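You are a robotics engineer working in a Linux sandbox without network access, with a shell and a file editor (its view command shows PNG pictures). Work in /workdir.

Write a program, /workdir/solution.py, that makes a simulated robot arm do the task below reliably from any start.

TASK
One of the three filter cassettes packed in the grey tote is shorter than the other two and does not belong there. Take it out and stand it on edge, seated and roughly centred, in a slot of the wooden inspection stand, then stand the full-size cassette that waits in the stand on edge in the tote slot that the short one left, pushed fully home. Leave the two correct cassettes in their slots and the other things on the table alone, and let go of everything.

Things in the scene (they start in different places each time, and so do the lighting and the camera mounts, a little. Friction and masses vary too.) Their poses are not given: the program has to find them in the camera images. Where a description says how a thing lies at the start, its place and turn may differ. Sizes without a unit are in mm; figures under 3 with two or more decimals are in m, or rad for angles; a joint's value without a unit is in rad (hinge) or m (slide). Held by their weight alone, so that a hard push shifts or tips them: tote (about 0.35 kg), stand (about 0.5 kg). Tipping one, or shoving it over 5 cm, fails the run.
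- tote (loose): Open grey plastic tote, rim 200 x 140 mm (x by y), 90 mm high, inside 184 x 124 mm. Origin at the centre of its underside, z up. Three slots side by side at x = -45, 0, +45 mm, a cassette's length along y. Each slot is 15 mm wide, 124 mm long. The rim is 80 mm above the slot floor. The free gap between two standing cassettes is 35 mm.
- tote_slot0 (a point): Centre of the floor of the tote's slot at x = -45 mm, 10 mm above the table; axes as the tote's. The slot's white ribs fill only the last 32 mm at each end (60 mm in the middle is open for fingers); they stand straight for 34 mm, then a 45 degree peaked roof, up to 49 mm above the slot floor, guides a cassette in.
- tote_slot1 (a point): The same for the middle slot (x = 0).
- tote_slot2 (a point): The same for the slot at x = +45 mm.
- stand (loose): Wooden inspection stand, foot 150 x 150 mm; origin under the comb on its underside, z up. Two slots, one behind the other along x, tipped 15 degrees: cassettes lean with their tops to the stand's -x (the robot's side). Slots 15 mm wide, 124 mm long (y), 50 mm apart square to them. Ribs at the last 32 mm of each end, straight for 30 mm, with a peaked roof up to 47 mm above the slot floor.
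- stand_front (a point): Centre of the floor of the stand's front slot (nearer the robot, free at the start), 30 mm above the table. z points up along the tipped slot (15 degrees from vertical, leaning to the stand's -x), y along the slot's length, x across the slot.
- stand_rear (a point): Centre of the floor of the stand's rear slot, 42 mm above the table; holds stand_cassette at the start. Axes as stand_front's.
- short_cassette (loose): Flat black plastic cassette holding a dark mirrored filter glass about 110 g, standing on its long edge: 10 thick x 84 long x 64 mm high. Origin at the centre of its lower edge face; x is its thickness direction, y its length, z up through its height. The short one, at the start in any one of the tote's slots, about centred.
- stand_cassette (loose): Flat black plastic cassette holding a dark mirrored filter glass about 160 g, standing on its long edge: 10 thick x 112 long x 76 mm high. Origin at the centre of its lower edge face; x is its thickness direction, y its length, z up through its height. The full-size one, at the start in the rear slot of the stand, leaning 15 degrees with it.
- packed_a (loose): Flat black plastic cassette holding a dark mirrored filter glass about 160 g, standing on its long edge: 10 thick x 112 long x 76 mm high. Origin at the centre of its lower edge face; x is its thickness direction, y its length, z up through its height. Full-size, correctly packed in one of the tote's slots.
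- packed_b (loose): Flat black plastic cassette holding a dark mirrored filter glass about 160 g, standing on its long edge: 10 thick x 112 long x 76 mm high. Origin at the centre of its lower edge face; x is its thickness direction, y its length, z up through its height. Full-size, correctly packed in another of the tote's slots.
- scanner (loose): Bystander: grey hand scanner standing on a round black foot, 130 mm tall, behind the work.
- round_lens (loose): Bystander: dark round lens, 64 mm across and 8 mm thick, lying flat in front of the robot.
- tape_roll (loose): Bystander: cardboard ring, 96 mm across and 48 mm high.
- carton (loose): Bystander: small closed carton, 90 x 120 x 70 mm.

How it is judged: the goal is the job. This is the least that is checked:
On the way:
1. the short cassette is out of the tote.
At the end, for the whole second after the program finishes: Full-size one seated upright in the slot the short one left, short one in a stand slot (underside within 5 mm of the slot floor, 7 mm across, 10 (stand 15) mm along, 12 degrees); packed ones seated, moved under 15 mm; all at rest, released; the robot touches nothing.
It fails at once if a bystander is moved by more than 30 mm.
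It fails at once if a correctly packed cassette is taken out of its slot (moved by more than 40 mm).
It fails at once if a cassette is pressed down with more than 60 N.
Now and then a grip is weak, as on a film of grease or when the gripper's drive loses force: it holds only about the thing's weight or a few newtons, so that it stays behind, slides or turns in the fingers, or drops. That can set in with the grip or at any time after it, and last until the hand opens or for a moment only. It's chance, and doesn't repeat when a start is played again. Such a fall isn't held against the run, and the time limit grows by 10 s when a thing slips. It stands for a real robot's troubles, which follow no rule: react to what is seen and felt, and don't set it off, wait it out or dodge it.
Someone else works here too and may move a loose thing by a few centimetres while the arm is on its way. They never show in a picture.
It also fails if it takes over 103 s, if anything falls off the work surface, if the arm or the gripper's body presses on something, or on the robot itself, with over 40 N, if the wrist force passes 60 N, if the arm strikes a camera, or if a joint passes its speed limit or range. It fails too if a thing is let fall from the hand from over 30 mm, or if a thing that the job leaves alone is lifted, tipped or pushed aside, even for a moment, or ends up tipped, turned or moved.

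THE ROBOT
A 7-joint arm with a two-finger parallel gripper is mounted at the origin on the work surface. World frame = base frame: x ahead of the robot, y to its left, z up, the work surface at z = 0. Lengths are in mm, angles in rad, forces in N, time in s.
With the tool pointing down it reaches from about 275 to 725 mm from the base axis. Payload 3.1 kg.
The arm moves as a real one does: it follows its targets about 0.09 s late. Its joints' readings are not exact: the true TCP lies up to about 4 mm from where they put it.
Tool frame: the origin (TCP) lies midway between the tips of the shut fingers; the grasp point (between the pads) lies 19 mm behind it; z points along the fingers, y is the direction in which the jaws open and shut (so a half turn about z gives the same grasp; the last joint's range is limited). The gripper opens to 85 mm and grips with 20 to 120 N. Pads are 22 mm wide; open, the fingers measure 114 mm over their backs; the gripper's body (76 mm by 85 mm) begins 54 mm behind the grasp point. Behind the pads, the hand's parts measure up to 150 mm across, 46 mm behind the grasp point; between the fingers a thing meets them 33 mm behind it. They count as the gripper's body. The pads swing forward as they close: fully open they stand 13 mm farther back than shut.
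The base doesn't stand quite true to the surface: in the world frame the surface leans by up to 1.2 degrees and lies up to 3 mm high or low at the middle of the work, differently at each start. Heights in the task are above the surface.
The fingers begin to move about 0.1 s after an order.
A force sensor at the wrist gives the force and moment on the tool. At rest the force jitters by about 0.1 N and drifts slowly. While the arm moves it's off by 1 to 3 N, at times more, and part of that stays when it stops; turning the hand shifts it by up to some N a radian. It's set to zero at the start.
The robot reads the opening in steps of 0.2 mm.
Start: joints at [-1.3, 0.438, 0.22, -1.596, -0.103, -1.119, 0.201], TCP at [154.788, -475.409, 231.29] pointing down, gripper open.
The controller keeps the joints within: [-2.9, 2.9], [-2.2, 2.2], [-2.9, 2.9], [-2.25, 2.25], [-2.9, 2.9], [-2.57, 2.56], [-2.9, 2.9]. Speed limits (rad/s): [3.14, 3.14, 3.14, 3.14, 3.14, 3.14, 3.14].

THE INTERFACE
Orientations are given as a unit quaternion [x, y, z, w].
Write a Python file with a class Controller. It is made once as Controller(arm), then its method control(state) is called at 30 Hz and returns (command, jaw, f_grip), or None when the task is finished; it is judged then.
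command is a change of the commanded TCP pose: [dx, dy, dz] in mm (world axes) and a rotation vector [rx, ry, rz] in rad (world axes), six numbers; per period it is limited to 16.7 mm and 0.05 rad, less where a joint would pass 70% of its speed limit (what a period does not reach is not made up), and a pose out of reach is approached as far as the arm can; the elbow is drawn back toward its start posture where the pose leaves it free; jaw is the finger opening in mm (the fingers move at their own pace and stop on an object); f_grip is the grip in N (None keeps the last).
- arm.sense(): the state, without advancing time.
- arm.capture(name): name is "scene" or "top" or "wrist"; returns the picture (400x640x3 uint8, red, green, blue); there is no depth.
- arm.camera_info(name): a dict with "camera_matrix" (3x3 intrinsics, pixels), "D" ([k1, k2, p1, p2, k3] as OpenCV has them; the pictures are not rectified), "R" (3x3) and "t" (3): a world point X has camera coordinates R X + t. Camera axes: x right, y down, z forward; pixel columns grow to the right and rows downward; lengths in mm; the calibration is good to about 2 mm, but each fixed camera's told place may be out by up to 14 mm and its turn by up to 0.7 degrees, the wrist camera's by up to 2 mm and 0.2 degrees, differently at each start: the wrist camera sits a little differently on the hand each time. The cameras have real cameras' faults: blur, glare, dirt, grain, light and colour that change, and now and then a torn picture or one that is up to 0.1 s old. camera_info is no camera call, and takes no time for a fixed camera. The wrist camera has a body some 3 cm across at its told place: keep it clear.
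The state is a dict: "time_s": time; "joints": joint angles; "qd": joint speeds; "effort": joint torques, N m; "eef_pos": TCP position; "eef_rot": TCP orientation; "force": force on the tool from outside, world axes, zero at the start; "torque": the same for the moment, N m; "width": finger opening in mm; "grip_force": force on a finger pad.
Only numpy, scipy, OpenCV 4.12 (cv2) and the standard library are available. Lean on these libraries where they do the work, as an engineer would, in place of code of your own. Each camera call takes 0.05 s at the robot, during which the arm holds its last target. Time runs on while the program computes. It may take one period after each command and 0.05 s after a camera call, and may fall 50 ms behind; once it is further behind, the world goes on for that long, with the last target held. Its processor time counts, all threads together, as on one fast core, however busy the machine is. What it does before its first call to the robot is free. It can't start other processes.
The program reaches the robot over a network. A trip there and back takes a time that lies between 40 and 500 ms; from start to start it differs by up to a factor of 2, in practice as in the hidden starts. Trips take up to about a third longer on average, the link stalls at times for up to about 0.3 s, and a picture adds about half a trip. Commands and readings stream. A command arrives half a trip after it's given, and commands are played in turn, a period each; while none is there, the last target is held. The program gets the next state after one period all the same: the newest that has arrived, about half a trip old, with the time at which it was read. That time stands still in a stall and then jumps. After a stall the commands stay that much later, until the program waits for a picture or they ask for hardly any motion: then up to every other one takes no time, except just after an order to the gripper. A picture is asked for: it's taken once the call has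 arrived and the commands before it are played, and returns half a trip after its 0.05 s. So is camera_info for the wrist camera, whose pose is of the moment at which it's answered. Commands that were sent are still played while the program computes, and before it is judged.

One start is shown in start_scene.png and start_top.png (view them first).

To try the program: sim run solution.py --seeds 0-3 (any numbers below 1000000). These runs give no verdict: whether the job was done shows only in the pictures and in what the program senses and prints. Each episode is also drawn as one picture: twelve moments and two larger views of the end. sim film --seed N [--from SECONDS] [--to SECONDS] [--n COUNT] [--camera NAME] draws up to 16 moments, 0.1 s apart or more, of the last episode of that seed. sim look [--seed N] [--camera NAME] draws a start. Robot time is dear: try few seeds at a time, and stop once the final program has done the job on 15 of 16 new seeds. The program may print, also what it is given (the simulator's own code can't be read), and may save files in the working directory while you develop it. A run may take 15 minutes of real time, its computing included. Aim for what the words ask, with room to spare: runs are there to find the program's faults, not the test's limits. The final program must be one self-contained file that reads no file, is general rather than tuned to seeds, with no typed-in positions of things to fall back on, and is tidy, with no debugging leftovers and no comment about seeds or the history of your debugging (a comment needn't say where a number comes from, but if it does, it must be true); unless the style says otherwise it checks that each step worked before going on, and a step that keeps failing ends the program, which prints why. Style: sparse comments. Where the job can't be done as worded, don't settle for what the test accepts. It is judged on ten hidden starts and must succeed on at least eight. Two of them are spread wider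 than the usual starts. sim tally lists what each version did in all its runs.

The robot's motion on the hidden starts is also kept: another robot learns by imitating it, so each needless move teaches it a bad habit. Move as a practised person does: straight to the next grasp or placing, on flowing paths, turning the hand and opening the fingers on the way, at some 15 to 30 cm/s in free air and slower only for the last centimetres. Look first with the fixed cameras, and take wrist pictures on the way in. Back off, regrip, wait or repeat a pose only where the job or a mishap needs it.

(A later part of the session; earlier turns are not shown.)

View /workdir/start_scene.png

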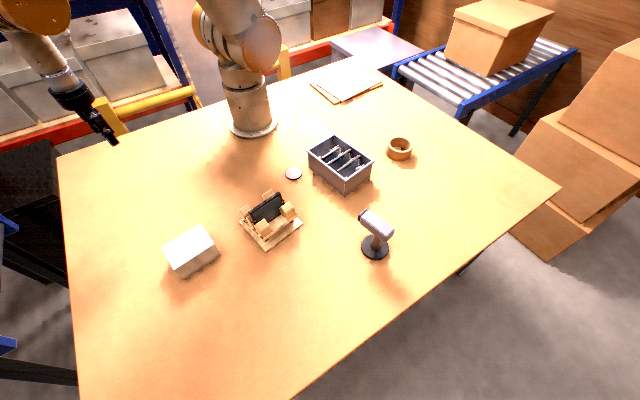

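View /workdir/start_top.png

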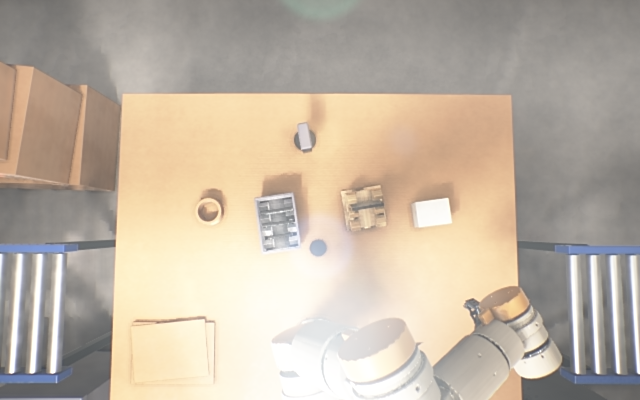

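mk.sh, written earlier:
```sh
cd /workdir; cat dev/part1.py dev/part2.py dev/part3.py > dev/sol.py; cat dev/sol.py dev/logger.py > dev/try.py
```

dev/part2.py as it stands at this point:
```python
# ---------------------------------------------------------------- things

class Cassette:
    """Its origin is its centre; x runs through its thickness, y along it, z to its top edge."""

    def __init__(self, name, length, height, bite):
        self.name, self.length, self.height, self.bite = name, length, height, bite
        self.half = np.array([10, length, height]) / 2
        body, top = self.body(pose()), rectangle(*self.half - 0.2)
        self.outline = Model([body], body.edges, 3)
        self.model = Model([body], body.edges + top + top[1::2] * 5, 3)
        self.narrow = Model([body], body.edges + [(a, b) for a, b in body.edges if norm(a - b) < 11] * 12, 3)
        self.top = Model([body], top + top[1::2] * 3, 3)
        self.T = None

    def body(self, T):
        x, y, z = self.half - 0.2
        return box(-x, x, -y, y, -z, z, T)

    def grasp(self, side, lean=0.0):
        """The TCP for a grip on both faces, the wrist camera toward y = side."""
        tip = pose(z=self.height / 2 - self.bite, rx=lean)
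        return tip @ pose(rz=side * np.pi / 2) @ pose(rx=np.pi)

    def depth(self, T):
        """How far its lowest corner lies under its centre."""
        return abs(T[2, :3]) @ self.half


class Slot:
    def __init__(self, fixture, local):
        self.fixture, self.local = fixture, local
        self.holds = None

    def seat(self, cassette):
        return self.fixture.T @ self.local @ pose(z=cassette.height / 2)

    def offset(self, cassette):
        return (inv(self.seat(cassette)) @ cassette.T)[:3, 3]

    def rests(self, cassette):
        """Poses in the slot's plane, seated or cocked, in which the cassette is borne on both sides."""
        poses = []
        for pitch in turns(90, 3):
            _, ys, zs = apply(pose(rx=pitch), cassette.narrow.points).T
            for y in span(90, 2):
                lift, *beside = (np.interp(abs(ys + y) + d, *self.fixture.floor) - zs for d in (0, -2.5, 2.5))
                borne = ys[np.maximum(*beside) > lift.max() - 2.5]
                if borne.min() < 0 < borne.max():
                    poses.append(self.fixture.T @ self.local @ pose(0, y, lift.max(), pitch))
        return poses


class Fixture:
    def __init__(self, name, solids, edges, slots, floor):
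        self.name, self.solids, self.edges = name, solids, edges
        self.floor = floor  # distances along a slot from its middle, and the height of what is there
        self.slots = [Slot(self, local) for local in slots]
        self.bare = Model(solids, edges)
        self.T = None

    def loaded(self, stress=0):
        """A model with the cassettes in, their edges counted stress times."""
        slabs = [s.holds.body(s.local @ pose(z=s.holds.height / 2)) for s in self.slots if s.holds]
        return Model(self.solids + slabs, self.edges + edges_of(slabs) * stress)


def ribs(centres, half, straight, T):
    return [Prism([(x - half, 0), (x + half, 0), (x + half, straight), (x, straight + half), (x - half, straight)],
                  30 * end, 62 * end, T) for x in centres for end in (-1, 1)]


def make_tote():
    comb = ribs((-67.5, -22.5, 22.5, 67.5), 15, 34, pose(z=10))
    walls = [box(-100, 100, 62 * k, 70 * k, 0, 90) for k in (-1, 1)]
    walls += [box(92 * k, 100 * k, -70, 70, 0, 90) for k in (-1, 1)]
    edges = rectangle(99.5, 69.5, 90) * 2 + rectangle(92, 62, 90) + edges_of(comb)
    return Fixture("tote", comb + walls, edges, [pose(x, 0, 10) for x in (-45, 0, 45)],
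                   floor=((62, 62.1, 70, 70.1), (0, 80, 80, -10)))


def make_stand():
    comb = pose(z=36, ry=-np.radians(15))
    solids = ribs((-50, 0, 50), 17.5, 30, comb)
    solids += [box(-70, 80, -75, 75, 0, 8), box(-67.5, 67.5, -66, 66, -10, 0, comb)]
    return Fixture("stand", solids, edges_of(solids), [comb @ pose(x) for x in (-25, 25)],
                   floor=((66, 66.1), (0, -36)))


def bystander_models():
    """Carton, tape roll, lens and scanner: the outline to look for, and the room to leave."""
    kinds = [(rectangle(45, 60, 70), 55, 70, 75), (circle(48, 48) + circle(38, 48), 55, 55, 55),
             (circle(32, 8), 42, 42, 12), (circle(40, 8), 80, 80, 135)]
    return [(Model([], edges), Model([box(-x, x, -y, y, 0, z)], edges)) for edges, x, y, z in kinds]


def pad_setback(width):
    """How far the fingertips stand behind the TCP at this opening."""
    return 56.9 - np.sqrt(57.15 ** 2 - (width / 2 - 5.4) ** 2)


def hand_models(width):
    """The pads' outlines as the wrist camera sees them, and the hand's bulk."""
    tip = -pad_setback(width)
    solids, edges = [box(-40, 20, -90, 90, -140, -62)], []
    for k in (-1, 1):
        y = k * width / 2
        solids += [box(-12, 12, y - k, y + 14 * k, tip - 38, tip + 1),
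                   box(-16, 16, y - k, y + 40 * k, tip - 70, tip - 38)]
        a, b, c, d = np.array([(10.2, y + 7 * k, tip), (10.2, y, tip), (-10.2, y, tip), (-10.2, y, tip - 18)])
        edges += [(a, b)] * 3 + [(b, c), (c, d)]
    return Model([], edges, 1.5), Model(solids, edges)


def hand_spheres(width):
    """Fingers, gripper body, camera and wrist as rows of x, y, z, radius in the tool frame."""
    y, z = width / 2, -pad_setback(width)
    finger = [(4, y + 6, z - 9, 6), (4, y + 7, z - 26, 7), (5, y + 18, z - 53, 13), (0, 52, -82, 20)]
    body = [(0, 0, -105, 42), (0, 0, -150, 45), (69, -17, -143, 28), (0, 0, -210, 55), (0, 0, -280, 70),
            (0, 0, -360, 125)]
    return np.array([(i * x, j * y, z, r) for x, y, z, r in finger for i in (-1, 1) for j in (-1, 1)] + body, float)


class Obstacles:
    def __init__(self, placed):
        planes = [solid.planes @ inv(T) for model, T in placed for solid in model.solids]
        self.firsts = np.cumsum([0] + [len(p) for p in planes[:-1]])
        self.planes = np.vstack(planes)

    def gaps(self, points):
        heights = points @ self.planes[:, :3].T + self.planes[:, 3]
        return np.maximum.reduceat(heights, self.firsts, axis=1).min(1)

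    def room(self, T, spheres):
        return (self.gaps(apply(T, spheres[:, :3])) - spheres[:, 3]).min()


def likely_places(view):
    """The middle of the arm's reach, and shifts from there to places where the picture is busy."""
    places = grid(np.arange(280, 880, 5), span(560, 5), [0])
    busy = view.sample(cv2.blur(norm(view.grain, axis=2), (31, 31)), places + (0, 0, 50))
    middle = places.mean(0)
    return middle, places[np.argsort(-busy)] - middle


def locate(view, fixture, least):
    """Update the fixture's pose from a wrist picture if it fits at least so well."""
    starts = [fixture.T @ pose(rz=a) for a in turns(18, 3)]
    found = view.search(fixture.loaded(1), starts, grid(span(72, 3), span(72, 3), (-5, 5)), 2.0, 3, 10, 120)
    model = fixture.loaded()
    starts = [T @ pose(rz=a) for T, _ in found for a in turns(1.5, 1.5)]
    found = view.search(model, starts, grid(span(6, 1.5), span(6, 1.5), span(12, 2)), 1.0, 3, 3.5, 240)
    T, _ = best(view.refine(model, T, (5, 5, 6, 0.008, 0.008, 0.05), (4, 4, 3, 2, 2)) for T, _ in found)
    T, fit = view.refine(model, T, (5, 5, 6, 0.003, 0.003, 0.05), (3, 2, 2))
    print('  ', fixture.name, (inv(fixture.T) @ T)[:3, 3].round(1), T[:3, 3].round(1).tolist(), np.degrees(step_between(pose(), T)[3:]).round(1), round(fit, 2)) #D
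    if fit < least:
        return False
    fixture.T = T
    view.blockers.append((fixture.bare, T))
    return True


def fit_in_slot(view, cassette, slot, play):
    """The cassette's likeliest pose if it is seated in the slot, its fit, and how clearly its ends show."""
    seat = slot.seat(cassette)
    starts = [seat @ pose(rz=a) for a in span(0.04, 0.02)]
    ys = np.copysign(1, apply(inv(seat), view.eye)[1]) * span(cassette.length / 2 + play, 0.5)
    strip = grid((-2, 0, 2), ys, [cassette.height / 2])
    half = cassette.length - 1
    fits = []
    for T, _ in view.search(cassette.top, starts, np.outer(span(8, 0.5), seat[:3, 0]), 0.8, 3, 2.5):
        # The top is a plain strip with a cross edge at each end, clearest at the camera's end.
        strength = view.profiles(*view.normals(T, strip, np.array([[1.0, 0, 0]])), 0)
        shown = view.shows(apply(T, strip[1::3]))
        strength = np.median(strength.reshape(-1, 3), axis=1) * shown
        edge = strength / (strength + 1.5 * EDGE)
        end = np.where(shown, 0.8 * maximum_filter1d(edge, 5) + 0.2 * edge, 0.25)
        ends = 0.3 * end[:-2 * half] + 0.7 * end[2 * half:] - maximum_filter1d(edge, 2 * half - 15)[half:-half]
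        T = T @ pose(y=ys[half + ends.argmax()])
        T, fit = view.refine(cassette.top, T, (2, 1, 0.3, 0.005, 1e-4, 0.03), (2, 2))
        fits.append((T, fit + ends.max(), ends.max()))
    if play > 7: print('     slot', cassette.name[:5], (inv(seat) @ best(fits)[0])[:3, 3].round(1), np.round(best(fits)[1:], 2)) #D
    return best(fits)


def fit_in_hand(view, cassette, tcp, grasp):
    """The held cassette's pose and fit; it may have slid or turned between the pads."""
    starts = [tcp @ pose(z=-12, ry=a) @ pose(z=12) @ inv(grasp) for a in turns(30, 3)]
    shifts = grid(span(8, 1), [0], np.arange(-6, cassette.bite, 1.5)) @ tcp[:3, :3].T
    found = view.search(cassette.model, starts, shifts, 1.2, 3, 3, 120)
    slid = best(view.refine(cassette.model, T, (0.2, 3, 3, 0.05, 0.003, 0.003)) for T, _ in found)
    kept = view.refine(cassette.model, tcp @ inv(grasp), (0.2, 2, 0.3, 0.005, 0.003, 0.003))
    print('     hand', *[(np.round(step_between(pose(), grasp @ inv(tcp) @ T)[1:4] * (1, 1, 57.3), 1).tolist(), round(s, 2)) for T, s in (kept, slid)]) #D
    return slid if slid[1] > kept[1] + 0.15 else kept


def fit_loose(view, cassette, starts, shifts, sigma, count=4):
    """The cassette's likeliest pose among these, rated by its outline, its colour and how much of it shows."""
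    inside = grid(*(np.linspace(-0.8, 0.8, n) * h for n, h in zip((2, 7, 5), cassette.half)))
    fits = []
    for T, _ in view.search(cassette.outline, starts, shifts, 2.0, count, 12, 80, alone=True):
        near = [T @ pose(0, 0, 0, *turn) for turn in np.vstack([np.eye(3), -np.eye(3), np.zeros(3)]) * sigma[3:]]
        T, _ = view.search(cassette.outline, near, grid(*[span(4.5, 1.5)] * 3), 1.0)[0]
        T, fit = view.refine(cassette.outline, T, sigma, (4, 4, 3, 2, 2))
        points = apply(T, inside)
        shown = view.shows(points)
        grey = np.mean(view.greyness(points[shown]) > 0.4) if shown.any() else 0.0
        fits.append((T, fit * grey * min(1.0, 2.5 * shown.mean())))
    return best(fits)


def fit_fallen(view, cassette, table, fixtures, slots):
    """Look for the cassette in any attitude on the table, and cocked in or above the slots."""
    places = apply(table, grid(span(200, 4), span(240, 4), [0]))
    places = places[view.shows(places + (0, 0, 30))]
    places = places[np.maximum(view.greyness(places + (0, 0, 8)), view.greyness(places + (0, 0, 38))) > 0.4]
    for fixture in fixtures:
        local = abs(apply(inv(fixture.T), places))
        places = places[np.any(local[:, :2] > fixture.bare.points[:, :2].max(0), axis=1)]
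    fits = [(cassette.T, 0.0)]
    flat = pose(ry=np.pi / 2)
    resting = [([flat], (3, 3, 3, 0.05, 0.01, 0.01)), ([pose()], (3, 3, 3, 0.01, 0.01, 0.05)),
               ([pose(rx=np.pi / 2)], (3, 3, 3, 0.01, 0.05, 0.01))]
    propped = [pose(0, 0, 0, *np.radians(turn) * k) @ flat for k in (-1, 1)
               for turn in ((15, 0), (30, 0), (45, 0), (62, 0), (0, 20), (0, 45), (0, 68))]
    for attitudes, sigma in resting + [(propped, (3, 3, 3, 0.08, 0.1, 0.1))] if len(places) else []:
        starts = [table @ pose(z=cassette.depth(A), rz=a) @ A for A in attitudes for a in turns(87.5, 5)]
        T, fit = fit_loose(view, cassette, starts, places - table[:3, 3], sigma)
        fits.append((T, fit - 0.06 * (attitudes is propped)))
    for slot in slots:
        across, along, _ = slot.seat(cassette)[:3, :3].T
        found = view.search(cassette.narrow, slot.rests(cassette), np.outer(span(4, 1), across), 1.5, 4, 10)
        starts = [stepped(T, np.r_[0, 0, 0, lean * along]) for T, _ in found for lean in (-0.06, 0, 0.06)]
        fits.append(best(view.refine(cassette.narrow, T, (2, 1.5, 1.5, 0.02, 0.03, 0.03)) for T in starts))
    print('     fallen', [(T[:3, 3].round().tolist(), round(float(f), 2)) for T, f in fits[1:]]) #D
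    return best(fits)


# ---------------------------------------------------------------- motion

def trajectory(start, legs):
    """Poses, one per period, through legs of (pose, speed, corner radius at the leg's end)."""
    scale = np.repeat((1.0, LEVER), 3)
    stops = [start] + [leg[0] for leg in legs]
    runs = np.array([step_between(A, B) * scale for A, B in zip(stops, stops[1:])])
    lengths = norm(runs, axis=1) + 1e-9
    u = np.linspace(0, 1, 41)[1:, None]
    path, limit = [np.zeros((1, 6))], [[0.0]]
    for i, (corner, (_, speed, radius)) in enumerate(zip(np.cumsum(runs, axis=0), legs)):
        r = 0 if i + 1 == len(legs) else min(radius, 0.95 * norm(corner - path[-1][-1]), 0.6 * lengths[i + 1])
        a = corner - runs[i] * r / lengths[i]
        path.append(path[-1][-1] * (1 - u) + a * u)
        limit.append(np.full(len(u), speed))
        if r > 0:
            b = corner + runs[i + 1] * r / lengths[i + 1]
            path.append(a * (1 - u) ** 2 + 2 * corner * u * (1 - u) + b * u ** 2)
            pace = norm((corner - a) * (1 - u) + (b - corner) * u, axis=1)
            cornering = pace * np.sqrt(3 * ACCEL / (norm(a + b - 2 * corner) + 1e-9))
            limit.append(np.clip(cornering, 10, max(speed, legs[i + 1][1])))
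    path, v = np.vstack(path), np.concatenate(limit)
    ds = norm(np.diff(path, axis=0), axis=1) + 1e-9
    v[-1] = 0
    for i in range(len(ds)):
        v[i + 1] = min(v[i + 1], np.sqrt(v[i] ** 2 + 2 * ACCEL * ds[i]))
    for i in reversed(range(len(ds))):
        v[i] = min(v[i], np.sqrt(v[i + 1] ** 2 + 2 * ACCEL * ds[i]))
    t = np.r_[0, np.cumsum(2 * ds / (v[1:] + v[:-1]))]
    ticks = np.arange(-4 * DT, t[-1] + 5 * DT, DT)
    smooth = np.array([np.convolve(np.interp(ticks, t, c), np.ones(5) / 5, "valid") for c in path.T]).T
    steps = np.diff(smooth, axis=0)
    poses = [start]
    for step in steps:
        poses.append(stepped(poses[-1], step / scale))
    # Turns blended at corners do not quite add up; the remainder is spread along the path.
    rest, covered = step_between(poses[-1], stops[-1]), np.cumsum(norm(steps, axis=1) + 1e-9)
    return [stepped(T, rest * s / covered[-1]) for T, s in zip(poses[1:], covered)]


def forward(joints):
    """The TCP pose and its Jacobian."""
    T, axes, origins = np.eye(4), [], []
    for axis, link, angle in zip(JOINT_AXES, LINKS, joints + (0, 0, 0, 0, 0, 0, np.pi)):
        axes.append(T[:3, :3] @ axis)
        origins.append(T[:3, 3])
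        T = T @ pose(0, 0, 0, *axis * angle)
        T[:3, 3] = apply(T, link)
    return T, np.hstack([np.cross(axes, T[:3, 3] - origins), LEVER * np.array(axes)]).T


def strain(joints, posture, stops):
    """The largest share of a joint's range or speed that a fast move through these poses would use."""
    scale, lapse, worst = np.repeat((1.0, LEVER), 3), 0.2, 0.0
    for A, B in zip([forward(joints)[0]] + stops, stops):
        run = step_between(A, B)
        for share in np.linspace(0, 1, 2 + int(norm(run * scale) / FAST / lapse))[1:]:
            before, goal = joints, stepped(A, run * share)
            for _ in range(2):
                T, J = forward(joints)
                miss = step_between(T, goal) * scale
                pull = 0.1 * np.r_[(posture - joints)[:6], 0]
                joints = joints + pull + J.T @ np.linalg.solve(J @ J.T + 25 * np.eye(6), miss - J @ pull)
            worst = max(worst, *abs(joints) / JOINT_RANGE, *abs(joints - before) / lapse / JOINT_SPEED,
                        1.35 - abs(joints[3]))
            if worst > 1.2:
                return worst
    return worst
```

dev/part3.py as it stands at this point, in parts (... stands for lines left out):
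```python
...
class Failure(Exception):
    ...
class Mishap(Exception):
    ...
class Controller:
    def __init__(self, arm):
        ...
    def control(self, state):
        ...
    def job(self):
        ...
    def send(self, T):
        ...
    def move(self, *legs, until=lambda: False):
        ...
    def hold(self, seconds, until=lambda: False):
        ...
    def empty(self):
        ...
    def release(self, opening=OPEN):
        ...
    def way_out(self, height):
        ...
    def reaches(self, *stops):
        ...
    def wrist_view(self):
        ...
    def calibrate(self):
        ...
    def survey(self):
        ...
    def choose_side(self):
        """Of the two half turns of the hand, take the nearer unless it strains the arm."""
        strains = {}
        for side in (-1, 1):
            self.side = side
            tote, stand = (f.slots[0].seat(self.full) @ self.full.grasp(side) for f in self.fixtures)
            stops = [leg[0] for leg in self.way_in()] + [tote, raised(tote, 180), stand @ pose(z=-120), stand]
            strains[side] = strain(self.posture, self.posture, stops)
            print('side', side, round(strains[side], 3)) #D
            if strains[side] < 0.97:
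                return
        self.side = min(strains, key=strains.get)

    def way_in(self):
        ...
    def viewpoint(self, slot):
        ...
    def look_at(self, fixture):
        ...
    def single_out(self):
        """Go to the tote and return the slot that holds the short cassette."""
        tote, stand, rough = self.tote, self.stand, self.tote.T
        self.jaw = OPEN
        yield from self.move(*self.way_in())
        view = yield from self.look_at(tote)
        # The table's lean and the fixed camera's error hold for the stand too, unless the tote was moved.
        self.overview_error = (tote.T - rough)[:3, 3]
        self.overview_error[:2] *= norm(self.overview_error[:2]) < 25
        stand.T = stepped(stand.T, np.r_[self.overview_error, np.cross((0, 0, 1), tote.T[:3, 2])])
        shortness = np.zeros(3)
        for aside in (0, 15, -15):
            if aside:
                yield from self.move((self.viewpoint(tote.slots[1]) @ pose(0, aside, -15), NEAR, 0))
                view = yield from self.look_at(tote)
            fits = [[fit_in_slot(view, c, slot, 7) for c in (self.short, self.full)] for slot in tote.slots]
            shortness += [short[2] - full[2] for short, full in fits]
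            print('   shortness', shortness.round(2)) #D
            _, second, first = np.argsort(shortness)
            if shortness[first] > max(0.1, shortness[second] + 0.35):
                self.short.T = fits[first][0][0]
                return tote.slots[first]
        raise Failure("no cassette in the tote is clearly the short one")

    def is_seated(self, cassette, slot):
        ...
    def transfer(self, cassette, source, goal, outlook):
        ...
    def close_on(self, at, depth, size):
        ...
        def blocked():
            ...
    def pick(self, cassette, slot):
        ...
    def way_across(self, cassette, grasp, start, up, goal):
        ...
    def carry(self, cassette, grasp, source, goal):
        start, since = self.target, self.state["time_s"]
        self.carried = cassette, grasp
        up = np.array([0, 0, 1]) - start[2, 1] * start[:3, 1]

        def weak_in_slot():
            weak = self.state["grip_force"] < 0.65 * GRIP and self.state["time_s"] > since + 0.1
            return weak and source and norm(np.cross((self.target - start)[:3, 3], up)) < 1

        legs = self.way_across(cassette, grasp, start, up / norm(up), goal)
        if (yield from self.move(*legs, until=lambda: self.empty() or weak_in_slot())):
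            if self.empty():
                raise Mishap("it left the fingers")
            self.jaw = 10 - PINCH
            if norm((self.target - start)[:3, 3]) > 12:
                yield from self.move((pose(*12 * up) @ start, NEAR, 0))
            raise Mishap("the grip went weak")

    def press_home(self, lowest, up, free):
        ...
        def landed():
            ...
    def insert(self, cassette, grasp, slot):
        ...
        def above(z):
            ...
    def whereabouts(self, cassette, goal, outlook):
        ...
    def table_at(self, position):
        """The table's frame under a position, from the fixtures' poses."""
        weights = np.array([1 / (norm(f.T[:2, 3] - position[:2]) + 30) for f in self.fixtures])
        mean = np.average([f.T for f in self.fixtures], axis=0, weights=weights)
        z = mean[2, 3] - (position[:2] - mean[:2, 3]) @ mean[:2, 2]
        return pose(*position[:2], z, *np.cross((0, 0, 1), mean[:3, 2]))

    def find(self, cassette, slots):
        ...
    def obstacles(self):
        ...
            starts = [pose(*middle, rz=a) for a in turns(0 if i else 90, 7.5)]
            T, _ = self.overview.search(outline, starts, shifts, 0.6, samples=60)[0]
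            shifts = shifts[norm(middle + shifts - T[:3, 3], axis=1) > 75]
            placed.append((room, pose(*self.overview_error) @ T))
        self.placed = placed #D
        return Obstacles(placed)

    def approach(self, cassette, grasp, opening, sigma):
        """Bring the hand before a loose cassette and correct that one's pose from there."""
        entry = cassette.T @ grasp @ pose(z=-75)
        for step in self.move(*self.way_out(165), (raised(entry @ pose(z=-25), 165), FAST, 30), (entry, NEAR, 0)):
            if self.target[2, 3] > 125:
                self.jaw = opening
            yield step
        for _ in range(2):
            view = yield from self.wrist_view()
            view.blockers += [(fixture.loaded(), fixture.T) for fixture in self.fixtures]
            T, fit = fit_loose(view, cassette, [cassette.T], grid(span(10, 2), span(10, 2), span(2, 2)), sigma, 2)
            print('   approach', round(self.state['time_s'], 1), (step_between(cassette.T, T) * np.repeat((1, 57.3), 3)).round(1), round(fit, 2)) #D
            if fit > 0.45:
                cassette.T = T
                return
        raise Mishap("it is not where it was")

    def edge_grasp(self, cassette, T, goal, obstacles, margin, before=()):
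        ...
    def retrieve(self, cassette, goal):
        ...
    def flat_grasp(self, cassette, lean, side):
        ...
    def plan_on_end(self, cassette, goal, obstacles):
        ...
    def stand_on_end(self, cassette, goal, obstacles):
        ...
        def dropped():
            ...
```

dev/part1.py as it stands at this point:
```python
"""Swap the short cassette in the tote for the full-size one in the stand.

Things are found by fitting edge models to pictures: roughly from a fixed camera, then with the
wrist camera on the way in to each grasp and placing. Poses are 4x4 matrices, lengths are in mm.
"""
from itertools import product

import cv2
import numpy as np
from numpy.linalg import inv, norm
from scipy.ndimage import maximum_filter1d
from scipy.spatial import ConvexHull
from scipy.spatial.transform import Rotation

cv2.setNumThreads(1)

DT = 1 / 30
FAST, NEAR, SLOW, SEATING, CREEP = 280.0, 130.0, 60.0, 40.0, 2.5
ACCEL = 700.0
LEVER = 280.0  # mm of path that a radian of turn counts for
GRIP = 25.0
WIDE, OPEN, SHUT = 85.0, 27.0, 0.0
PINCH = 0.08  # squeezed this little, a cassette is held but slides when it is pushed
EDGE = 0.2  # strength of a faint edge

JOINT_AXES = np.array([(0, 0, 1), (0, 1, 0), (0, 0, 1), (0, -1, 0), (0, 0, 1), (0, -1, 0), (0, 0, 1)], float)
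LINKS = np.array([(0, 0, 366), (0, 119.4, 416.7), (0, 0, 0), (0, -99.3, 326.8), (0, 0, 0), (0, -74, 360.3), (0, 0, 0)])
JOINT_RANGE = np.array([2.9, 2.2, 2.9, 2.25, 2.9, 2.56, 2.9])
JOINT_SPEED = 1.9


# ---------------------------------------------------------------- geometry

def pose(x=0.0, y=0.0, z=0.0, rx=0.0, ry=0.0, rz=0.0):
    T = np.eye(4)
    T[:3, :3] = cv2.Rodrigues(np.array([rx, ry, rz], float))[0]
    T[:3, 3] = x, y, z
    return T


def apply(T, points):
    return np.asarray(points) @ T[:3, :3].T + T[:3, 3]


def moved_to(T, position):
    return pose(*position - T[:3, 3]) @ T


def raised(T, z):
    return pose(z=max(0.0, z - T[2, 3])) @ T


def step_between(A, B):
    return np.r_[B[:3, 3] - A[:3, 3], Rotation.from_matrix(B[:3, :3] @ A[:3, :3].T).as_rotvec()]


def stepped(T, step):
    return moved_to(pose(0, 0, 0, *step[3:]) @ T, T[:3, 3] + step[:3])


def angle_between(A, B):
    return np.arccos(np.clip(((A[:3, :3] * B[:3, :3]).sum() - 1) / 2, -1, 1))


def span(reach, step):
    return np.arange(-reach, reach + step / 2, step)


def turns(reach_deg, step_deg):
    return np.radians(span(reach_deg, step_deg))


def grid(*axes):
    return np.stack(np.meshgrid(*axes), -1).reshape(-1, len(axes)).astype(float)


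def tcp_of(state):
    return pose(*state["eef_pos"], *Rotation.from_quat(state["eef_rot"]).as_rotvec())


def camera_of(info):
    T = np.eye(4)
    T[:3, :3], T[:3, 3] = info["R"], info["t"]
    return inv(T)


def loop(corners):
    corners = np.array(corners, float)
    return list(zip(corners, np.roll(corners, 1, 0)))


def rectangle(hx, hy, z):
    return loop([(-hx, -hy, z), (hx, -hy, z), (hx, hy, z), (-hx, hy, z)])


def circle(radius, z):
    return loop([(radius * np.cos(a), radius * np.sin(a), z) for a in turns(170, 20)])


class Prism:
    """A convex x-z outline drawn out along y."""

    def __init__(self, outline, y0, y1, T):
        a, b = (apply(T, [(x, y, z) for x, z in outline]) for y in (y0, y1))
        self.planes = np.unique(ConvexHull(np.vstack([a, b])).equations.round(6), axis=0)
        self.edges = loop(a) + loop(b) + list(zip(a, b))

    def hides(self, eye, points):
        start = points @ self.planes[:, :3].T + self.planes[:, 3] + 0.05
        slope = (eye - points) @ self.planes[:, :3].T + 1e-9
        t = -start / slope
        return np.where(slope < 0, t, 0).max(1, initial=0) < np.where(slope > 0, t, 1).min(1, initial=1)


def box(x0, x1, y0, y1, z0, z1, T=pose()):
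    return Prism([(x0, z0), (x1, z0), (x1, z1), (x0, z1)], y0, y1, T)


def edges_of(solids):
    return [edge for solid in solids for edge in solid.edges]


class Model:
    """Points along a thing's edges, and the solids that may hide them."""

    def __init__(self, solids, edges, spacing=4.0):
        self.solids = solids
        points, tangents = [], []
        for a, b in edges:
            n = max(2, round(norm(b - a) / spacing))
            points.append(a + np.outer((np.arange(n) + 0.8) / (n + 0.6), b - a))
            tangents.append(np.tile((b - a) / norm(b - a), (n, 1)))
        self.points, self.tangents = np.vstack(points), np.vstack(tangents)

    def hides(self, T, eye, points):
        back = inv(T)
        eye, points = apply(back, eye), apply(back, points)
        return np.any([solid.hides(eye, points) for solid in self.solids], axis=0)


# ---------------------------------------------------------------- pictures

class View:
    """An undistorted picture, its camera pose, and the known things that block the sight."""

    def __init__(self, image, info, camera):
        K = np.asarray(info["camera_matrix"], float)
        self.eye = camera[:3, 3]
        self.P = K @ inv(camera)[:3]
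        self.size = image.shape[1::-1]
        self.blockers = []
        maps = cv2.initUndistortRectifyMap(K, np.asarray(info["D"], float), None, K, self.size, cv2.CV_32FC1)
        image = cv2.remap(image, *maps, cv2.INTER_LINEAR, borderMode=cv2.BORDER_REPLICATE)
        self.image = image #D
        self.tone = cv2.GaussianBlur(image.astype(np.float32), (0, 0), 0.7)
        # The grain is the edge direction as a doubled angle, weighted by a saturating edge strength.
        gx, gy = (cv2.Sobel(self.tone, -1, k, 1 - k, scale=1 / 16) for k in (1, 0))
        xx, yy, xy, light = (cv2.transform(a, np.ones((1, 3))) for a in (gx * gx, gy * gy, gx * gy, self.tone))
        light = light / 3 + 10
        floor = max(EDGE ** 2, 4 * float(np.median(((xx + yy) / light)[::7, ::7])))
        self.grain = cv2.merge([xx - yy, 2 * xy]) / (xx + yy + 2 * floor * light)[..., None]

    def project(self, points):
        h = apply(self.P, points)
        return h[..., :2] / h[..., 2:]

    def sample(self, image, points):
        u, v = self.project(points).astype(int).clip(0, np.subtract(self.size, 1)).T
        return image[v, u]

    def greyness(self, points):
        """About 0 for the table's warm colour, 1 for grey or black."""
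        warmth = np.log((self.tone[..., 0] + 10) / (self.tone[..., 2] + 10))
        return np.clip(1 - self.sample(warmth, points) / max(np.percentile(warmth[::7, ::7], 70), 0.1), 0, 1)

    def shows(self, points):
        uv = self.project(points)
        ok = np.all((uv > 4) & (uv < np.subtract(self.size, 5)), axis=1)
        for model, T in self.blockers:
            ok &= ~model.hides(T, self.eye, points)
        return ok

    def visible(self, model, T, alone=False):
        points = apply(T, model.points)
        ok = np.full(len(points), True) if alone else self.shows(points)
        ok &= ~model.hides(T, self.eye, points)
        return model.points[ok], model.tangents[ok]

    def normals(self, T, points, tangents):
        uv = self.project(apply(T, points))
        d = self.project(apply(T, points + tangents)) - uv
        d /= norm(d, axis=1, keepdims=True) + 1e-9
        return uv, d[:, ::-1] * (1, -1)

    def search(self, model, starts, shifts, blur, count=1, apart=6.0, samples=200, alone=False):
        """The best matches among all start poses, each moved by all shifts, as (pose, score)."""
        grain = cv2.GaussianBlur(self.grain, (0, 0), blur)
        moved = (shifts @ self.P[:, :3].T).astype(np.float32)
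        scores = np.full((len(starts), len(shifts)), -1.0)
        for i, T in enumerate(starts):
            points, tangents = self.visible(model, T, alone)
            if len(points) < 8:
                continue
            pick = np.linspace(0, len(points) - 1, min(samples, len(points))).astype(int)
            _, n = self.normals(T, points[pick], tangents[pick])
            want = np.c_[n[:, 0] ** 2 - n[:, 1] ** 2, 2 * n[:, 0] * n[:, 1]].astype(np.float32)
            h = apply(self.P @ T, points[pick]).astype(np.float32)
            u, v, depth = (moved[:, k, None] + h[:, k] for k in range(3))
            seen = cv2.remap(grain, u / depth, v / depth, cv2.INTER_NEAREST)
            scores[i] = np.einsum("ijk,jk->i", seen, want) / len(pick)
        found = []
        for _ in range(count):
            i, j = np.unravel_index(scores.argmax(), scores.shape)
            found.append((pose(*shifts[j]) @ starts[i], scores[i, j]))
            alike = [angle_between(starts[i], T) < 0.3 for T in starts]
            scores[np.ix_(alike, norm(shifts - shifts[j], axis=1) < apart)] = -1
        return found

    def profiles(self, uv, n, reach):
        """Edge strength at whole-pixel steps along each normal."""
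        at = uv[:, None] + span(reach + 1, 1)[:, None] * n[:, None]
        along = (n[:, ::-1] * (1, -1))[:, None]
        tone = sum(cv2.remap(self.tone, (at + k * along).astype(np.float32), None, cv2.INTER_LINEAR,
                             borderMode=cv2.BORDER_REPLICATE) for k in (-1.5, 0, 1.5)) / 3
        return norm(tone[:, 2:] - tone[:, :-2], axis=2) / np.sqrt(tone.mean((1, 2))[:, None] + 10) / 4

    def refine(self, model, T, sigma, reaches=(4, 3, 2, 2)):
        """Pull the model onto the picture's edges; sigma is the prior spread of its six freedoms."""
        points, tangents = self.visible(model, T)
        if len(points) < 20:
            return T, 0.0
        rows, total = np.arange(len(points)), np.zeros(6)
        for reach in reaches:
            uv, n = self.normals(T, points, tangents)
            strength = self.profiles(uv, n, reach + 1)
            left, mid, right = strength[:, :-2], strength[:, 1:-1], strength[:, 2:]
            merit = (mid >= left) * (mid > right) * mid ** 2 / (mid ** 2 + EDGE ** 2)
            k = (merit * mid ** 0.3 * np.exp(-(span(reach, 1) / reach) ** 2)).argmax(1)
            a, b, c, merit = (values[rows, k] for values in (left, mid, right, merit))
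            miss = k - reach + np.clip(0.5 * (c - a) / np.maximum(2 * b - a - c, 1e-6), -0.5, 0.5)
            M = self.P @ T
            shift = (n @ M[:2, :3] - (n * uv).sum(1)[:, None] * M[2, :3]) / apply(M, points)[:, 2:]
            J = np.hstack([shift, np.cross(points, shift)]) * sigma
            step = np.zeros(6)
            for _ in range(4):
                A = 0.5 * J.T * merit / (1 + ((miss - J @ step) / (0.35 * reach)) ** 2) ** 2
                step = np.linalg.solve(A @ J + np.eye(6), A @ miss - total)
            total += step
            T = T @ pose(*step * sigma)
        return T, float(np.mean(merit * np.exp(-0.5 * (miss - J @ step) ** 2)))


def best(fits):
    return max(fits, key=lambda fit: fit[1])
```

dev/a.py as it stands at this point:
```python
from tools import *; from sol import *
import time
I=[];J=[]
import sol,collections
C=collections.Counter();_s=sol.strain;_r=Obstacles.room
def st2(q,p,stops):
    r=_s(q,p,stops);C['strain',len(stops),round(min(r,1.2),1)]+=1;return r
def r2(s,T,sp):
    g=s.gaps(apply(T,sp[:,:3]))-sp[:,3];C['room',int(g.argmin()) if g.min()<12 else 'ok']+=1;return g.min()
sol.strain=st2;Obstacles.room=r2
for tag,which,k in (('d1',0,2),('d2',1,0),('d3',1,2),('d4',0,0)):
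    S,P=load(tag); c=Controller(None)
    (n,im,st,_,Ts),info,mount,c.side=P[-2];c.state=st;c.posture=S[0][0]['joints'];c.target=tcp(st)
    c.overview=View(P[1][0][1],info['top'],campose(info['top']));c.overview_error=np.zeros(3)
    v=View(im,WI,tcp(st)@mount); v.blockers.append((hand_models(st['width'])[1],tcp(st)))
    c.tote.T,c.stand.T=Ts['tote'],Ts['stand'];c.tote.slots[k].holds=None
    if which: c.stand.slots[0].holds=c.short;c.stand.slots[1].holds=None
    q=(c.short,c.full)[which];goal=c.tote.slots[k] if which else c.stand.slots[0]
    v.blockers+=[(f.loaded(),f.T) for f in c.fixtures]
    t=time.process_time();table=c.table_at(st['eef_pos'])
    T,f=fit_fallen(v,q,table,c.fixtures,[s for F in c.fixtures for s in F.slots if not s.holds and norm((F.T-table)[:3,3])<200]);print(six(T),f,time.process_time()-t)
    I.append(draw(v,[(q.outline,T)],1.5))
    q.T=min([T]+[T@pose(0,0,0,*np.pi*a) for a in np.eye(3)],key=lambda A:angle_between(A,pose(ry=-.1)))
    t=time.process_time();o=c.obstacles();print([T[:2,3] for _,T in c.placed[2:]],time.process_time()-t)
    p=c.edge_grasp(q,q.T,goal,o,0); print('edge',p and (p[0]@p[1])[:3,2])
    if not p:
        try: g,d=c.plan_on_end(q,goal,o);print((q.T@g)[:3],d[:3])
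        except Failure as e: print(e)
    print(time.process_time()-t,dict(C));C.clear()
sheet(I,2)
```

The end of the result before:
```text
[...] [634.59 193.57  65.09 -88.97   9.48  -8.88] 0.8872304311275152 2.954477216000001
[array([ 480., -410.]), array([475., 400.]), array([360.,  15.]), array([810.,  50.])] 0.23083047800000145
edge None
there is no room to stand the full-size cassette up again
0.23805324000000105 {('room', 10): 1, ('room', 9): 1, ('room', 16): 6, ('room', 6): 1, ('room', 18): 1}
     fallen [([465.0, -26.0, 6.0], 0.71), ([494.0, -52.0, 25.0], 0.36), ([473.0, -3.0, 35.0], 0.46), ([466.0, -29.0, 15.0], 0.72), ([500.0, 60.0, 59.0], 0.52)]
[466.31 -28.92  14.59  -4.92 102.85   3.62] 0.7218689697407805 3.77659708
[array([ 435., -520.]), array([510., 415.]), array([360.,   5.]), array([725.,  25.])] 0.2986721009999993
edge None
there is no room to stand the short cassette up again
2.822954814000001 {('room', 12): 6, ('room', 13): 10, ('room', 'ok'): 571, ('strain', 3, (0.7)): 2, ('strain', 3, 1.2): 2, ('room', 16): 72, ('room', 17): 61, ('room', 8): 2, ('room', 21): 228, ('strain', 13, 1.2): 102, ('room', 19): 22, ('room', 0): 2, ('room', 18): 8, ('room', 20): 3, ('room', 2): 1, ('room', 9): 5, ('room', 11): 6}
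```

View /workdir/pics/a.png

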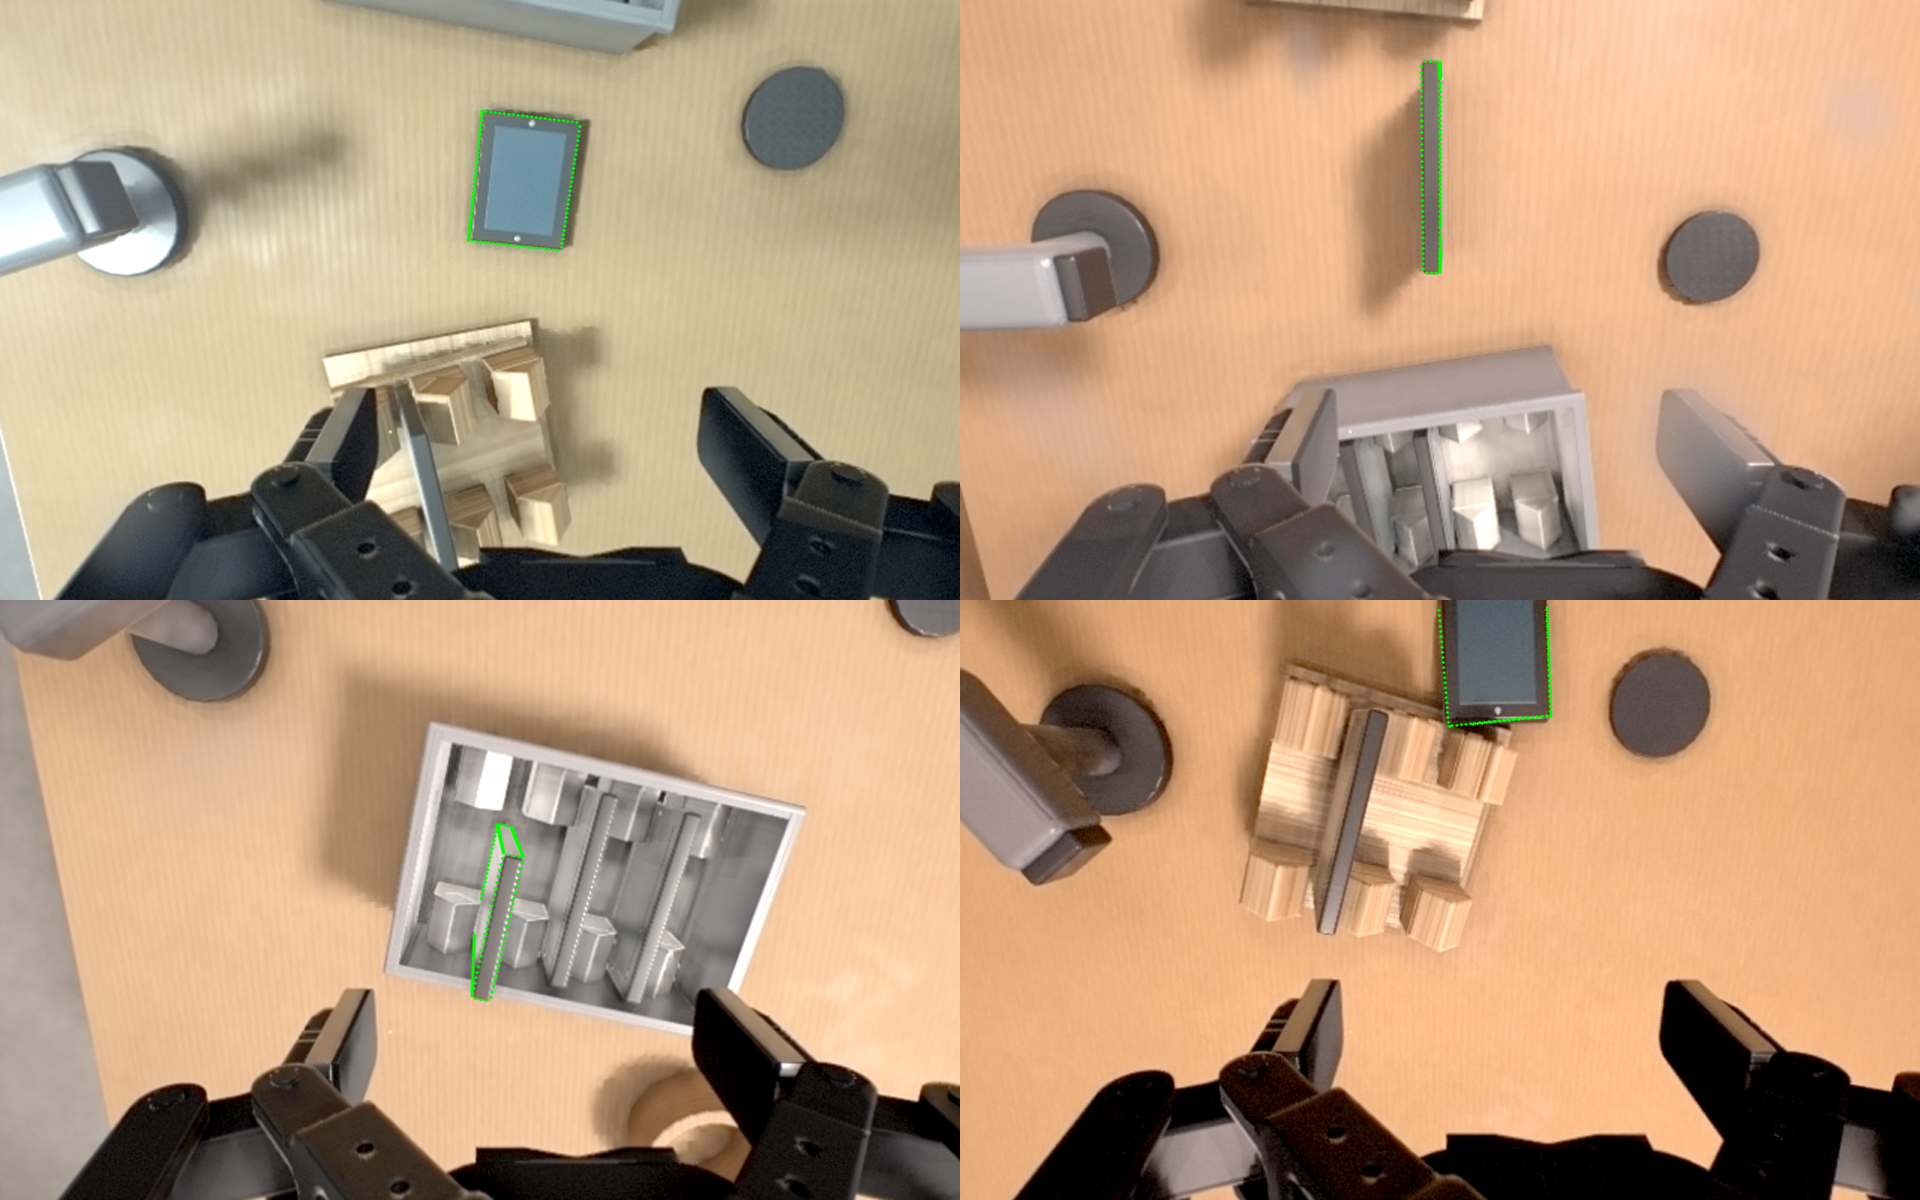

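```bash
cd /workdir; python3 - <<'E'
s=open('dev/part2.py').read()
s=s.replace('''        tip = pose(z=self.height / 2 - self.bite, rx=lean)
        return tip @ pose(rz=side * np.pi / 2) @ pose(rx=np.pi)
''','''        tip = pose(0, (18 - self.length / 2) * np.sin(lean), self.height / 2 - self.bite * np.cos(lean), lean)
        return tip @ pose(rz=side * np.pi / 2) @ pose(rx=np.pi)

    def flat_grasp(self, side, lean):
        """The TCP for a grip across its height as it lies, the pads just clear of its underside."""
        face = np.sign(self.T[2, 0])
        tip = pose(face * (11 * abs(np.sin(lean)) - 2.5), rz=face * lean)
        return tip @ pose(ry=-face * np.pi / 2) @ pose(z=pad_setback(self.height), rz=side * np.pi / 2)
''')
i=s.index("        poses = []\n        for pitch"); j=s.index("\n\nclass Fixture")
s=s[:i]+'''        poses, shifts = [], span(90, 2)
        rim = cassette.outline.points[cassette.outline.points[:, 0] > 2]
        for pitch in turns(90, 3):
            _, ys, zs = apply(pose(rx=pitch), rim).T
            lift, *beside = (np.interp(abs(ys + shifts[:, None]) + d, *self.fixture.floor) - zs for d in (0, -2, 2))
            height = lift.max(1)
            borne = np.maximum(*beside) > height[:, None] - 2
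            stable = (borne & (ys < 0)).any(1) & (borne & (ys > 0)).any(1)
            poses += [pose(0, y, z, pitch) for y, z in zip(shifts[stable], height[stable])]
        return [self.fixture.T @ self.local @ T for T in poses]
'''+s[j:]
i=s.index("def fit_loose"); j=s.index("def fit_fallen")
s=s[:i]+'''def rated(view, cassette, T, fit):
    """The pose with its fit marked down for the wrong colour and for showing too little."""
    points = apply(T, grid(*(np.linspace(-0.8, 0.8, n) * h for n, h in zip((2, 7, 5), cassette.half))))
    shown = view.shows(points)
    grey = np.mean(view.greyness(points[shown]) > 0.4) if shown.any() else 0.0
    return T, fit * grey * min(1.0, 2 * shown.mean())


def fit_loose(view, cassette, starts, shifts, sigma, model):
    """The cassette's likeliest pose near one of the start poses, moved by one of the shifts."""
    fits = []
    for T, _ in view.search(model, starts, shifts, 2.0, 3, 12, 100, alone=len(starts) > 1):
        near = [T @ pose(0, 0, 0, *turn) for turn in np.vstack([np.eye(3), -np.eye(3), np.zeros(3)]) * sigma[3:]]
        T, _ = view.search(model, near, grid(*[span(4.5, 1.5)] * 3), 1.0)[0]
        fits.append(rated(view, cassette, *view.refine(model, T, sigma, (4, 4, 3, 2, 2))))
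    return best(fits)


'''+s[j:]
s=s.replace("places - table[:3, 3], sigma)","places - table[:3, 3], sigma, cassette.outline)")
s=s.replace("np.outer(span(4, 1), across), 1.5, 4, 10)","np.outer(span(4, 1), across), 1.5, 4, alone=True)")
s=s.replace("""        fits.append(best(view.refine(cassette.narrow, T, (2, 1.5, 1.5, 0.02, 0.03, 0.03)) for T in starts))
""","""        T, fit = best(rated(view, cassette, *view.refine(cassette.narrow, T, (2, 1.5, 1.5, 0.02, 0.03, 0.03)))
                      for T in starts)
        fits.append((T, fit - 0.2))  # a fixture's own edges make chance matches likelier
""")
open('dev/part2.py','w').write(s)

s=open('dev/part3.py').read()
s=s[:s.index("    def approach")]+'''    def way_to(self, at):
        entry = at @ pose(z=-75)
        return self.way_out(165) + [(raised(entry @ pose(z=-25), 165), FAST, 30), (entry, NEAR, 0)]

    def take(self, cassette, grasp, size):
        """Bring the hand before a loose cassette, correct that one's pose from there, and grip it."""
        model, sigma = (cassette.narrow, (0.01, 0.01, 0.01)) if size == 10 else (cassette.outline, (0.04, 0.015, 0.015))
        for step in self.move(*self.way_to(cassette.T @ grasp)):
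            if self.target[2, 3] > 125:
                self.jaw = OPEN if size == 10 else WIDE
            yield step
        for _ in range(2):
            view = yield from self.wrist_view()
            view.blockers += [(fixture.loaded(), fixture.T) for fixture in self.fixtures]
            shifts = grid(span(10, 2), span(10, 2), span(2, 2))
            T, fit = fit_loose(view, cassette, [cassette.T], shifts, (3, 3, 3, *sigma), model)
            print('   approach', round(self.state['time_s'], 1), (step_between(cassette.T, T) * np.repeat((1, 57.3), 3)).round(1), round(fit, 2)) #D
            if fit > 0.45:
                cassette.T = T
                yield from self.close_on(T @ grasp, 35, size)
                return
        raise Mishap("it is not where it was")

    def retrieve(self, cassette, goal):
        """Right a cassette that is not seated in a slot as far as needed, grip it, and return the grasp."""
        obstacles = self.obstacles()
        for _ in range(3):
            for side, lean in product((-1, 1), (0, 0.2, -0.2)):
                T, grasp = cassette.T @ pose(rz=(side - self.side) * np.pi / 2), cassette.grasp(self.side, lean)
                at = T @ grasp
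                if obstacles.admit(at, OPEN):
                    across = self.way_across(cassette, grasp, at, UP, goal)
                    if self.reaches(*stops_of(self.way_to(at)), at, *stops_of(across)):
                        cassette.T = T
                        yield from self.take(cassette, grasp, 10)
                        return grasp
            yield from self.turn_up(cassette, obstacles)
        raise Failure(f"the {cassette.name} stands where the hand cannot grip it")

    def plan_turn(self, cassette, obstacles):
        """A grasp, its size, and where to set the hand down: a lying cassette goes on end, any other on edge."""
        lying = abs(cassette.T[2, 0]) > 0.5
        corner_grasps = [cassette.grasp(side, lean) for lean in np.radians((45, -45, 55, -55)) for side in (-1, 1)]
        if lying:
            options = [(cassette.flat_grasp(side, lean), pose(rx=np.sign(lean) * np.pi / 2), 0)
                       for lean in np.radians((45, -45, 33, -33, 22, -22)) for side in (-1, 1)]
        else:
            options = [(flip @ grasp, flip, cost) for flip, cost in ((pose(), 0), (pose(rx=np.pi), 2000))
                       for grasp in corner_grasps]
        size, opening = (cassette.height, WIDE) if lying else (10, OPEN)
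        spots = grid(np.arange(300, 680, 30), span(420, 30), [10])
        spots = spots[(obstacles.gaps(spots) > (55 if lying else cassette.length / 2 + 12)) & (norm(spots, axis=1) < 660)]
        tables = [self.table_at(spot) for spot in spots[np.argsort(norm(spots - cassette.T[:3, 3], axis=1))[:40]]]
        plans = []
        for grasp, attitude, cost in options:
            at = cassette.T @ grasp
            lift = stops_of(self.way_to(at)) + [at, raised(at, 200)]
            if not (obstacles.admit(at, opening) and self.reaches(*lift)):
                continue
            stances = [pose(z=cassette.depth(attitude), rz=a) @ attitude @ grasp for a in turns(172.5, 15)]
            for down in (table @ stance for table in tables for stance in stances):
                if 380 < norm(apply(down, (0, 0, -360))[:2]) < 700 and angle_between(at, down) < 2.5:
                    lean = np.arccos(-down[2, 2])
                    plans.append((cost + norm((down - at)[:3, 3]) + LEVER * (angle_between(at, down) + lean),
                                  grasp, lift, down))
        plans = (plan[1:] for plan in sorted(plans, key=lambda plan: plan[0]) if obstacles.admit(plan[3], opening, 12))
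        for grasp, lift, down in islice(plans, 80):
            back = down @ pose(z=-85)
            way = lift + [raised(down, 200), down, back, raised(back, 165)]
            regrips = (down @ inv(grasp) @ corner for corner in corner_grasps)
            if self.reaches(*way) and (not lying or any(
                    obstacles.admit(at, OPEN, 12) and self.reaches(*way, raised(at @ pose(z=-100), 165), at, raised(at, 200))
                    for at in regrips)):
                return grasp, size, down
        raise Failure(f"the {cassette.name} lies where the hand cannot right it")

    def turn_up(self, cassette, obstacles):
        grasp, size, down = self.plan_turn(cassette, obstacles)
        print('   turn', size, (cassette.T @ grasp)[:3, 2].round(2), down[:3, 3].round(), down[:3, 2].round(2)) #D
        yield from self.take(cassette, grasp, size)

        def dropped():
            if self.state["width"] > size - 4:
                cassette.T = tcp_of(self.state) @ inv(grasp)
            return self.state["width"] <= size - 4

        def arrived():
            return dropped() or norm(self.state["eef_pos"] - self.target[:3, 3]) < 3

        if not (yield from self.move((pose(z=20) @ self.target, SLOW, 0), (raised(self.target, 200), FAST, 40),
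                                     (raised(down, 200), FAST, 40), (pose(z=25) @ down, NEAR, 0),
                                     (pose(z=6) @ down, SEATING, 0), until=dropped)):
            yield from self.hold(1.5, arrived)
        if dropped():
            raise Mishap("it left the fingers")
        self.jaw = size - PINCH
        yield from self.press_home(pose(z=-7) @ down, UP, self.state["force"])
        cassette.T = down @ inv(grasp)
        yield from self.release(OPEN if size == 10 else WIDE)
'''
s=s.replace("[leg[0] for leg in self.way_in()]","stops_of(self.way_in())").replace("np.array([0, 0, 1]) - start","UP - start").replace("np.cross((0, 0, 1), ","np.cross(UP, ")
open('dev/part3.py','w').write(s)
s=open('dev/part2.py').read()
i=s.index("    def room(self"); j=s.index("\n\ndef likely_places")
s=s[:i]+'''    def admit(self, at, opening, margin=0.0):
        """Whether the hand can come in to this pose along its fingers, pointing well enough down."""
        spheres = hand_spheres(opening)
        return at[2, 2] < -0.36 and all(
            np.all(self.gaps(apply(at, spheres[:, :3] - (0, 0, back))) > spheres[:, 3] + margin)
            for back in (0, 20, 50, 90))
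'''+s[j:]
s=s.replace("(0, 0, -360, 125)","(0, 0, -360, 115)")
s=s.replace("def trajectory(","def stops_of(legs):\n    return [leg[0] for leg in legs]\n\n\ndef trajectory(").replace("[start] + [leg[0] for leg in legs]","[start] + stops_of(legs)")
open('dev/part2.py','w').write(s)
s=open('dev/part1.py').read()
s=s.replace("import product","import islice, product").replace("JOINT_SPEED = 1.9\n","JOINT_SPEED = 1.9\nUP = np.array([0.0, 0.0, 1.0])\n")
open('dev/part1.py','w').write(s)
s=open('dev/a.py').read()
s=s.replace("p=c.edge_grasp(q,q.T,goal,o,0); print('edge',p and (p[0]@p[1])[:3,2])","p=tag=='d2'").replace("g,d=c.plan_on_end(q,goal,o);print((q.T@g)[:3],d[:3])","g,_,d=c.plan_turn(q,o);print((q.T@g)[:3,2],d[:3,2:].T)")
open('dev/a.py','w').write(s)
E
sh dev/mk.sh; OMP_NUM_THREADS=1 python3 dev/a.py | sed 's/np.float64//g'
```

```text
Traceback (most recent call last):
  File "/workdir/dev/a.py", line 5, in <module>
    C=collections.Counter();_s=sol.strain;_r=Obstacles.room
                                             ^^^^^^^^^^^^^^
AttributeError: type object 'Obstacles' has no attribute 'room'
```

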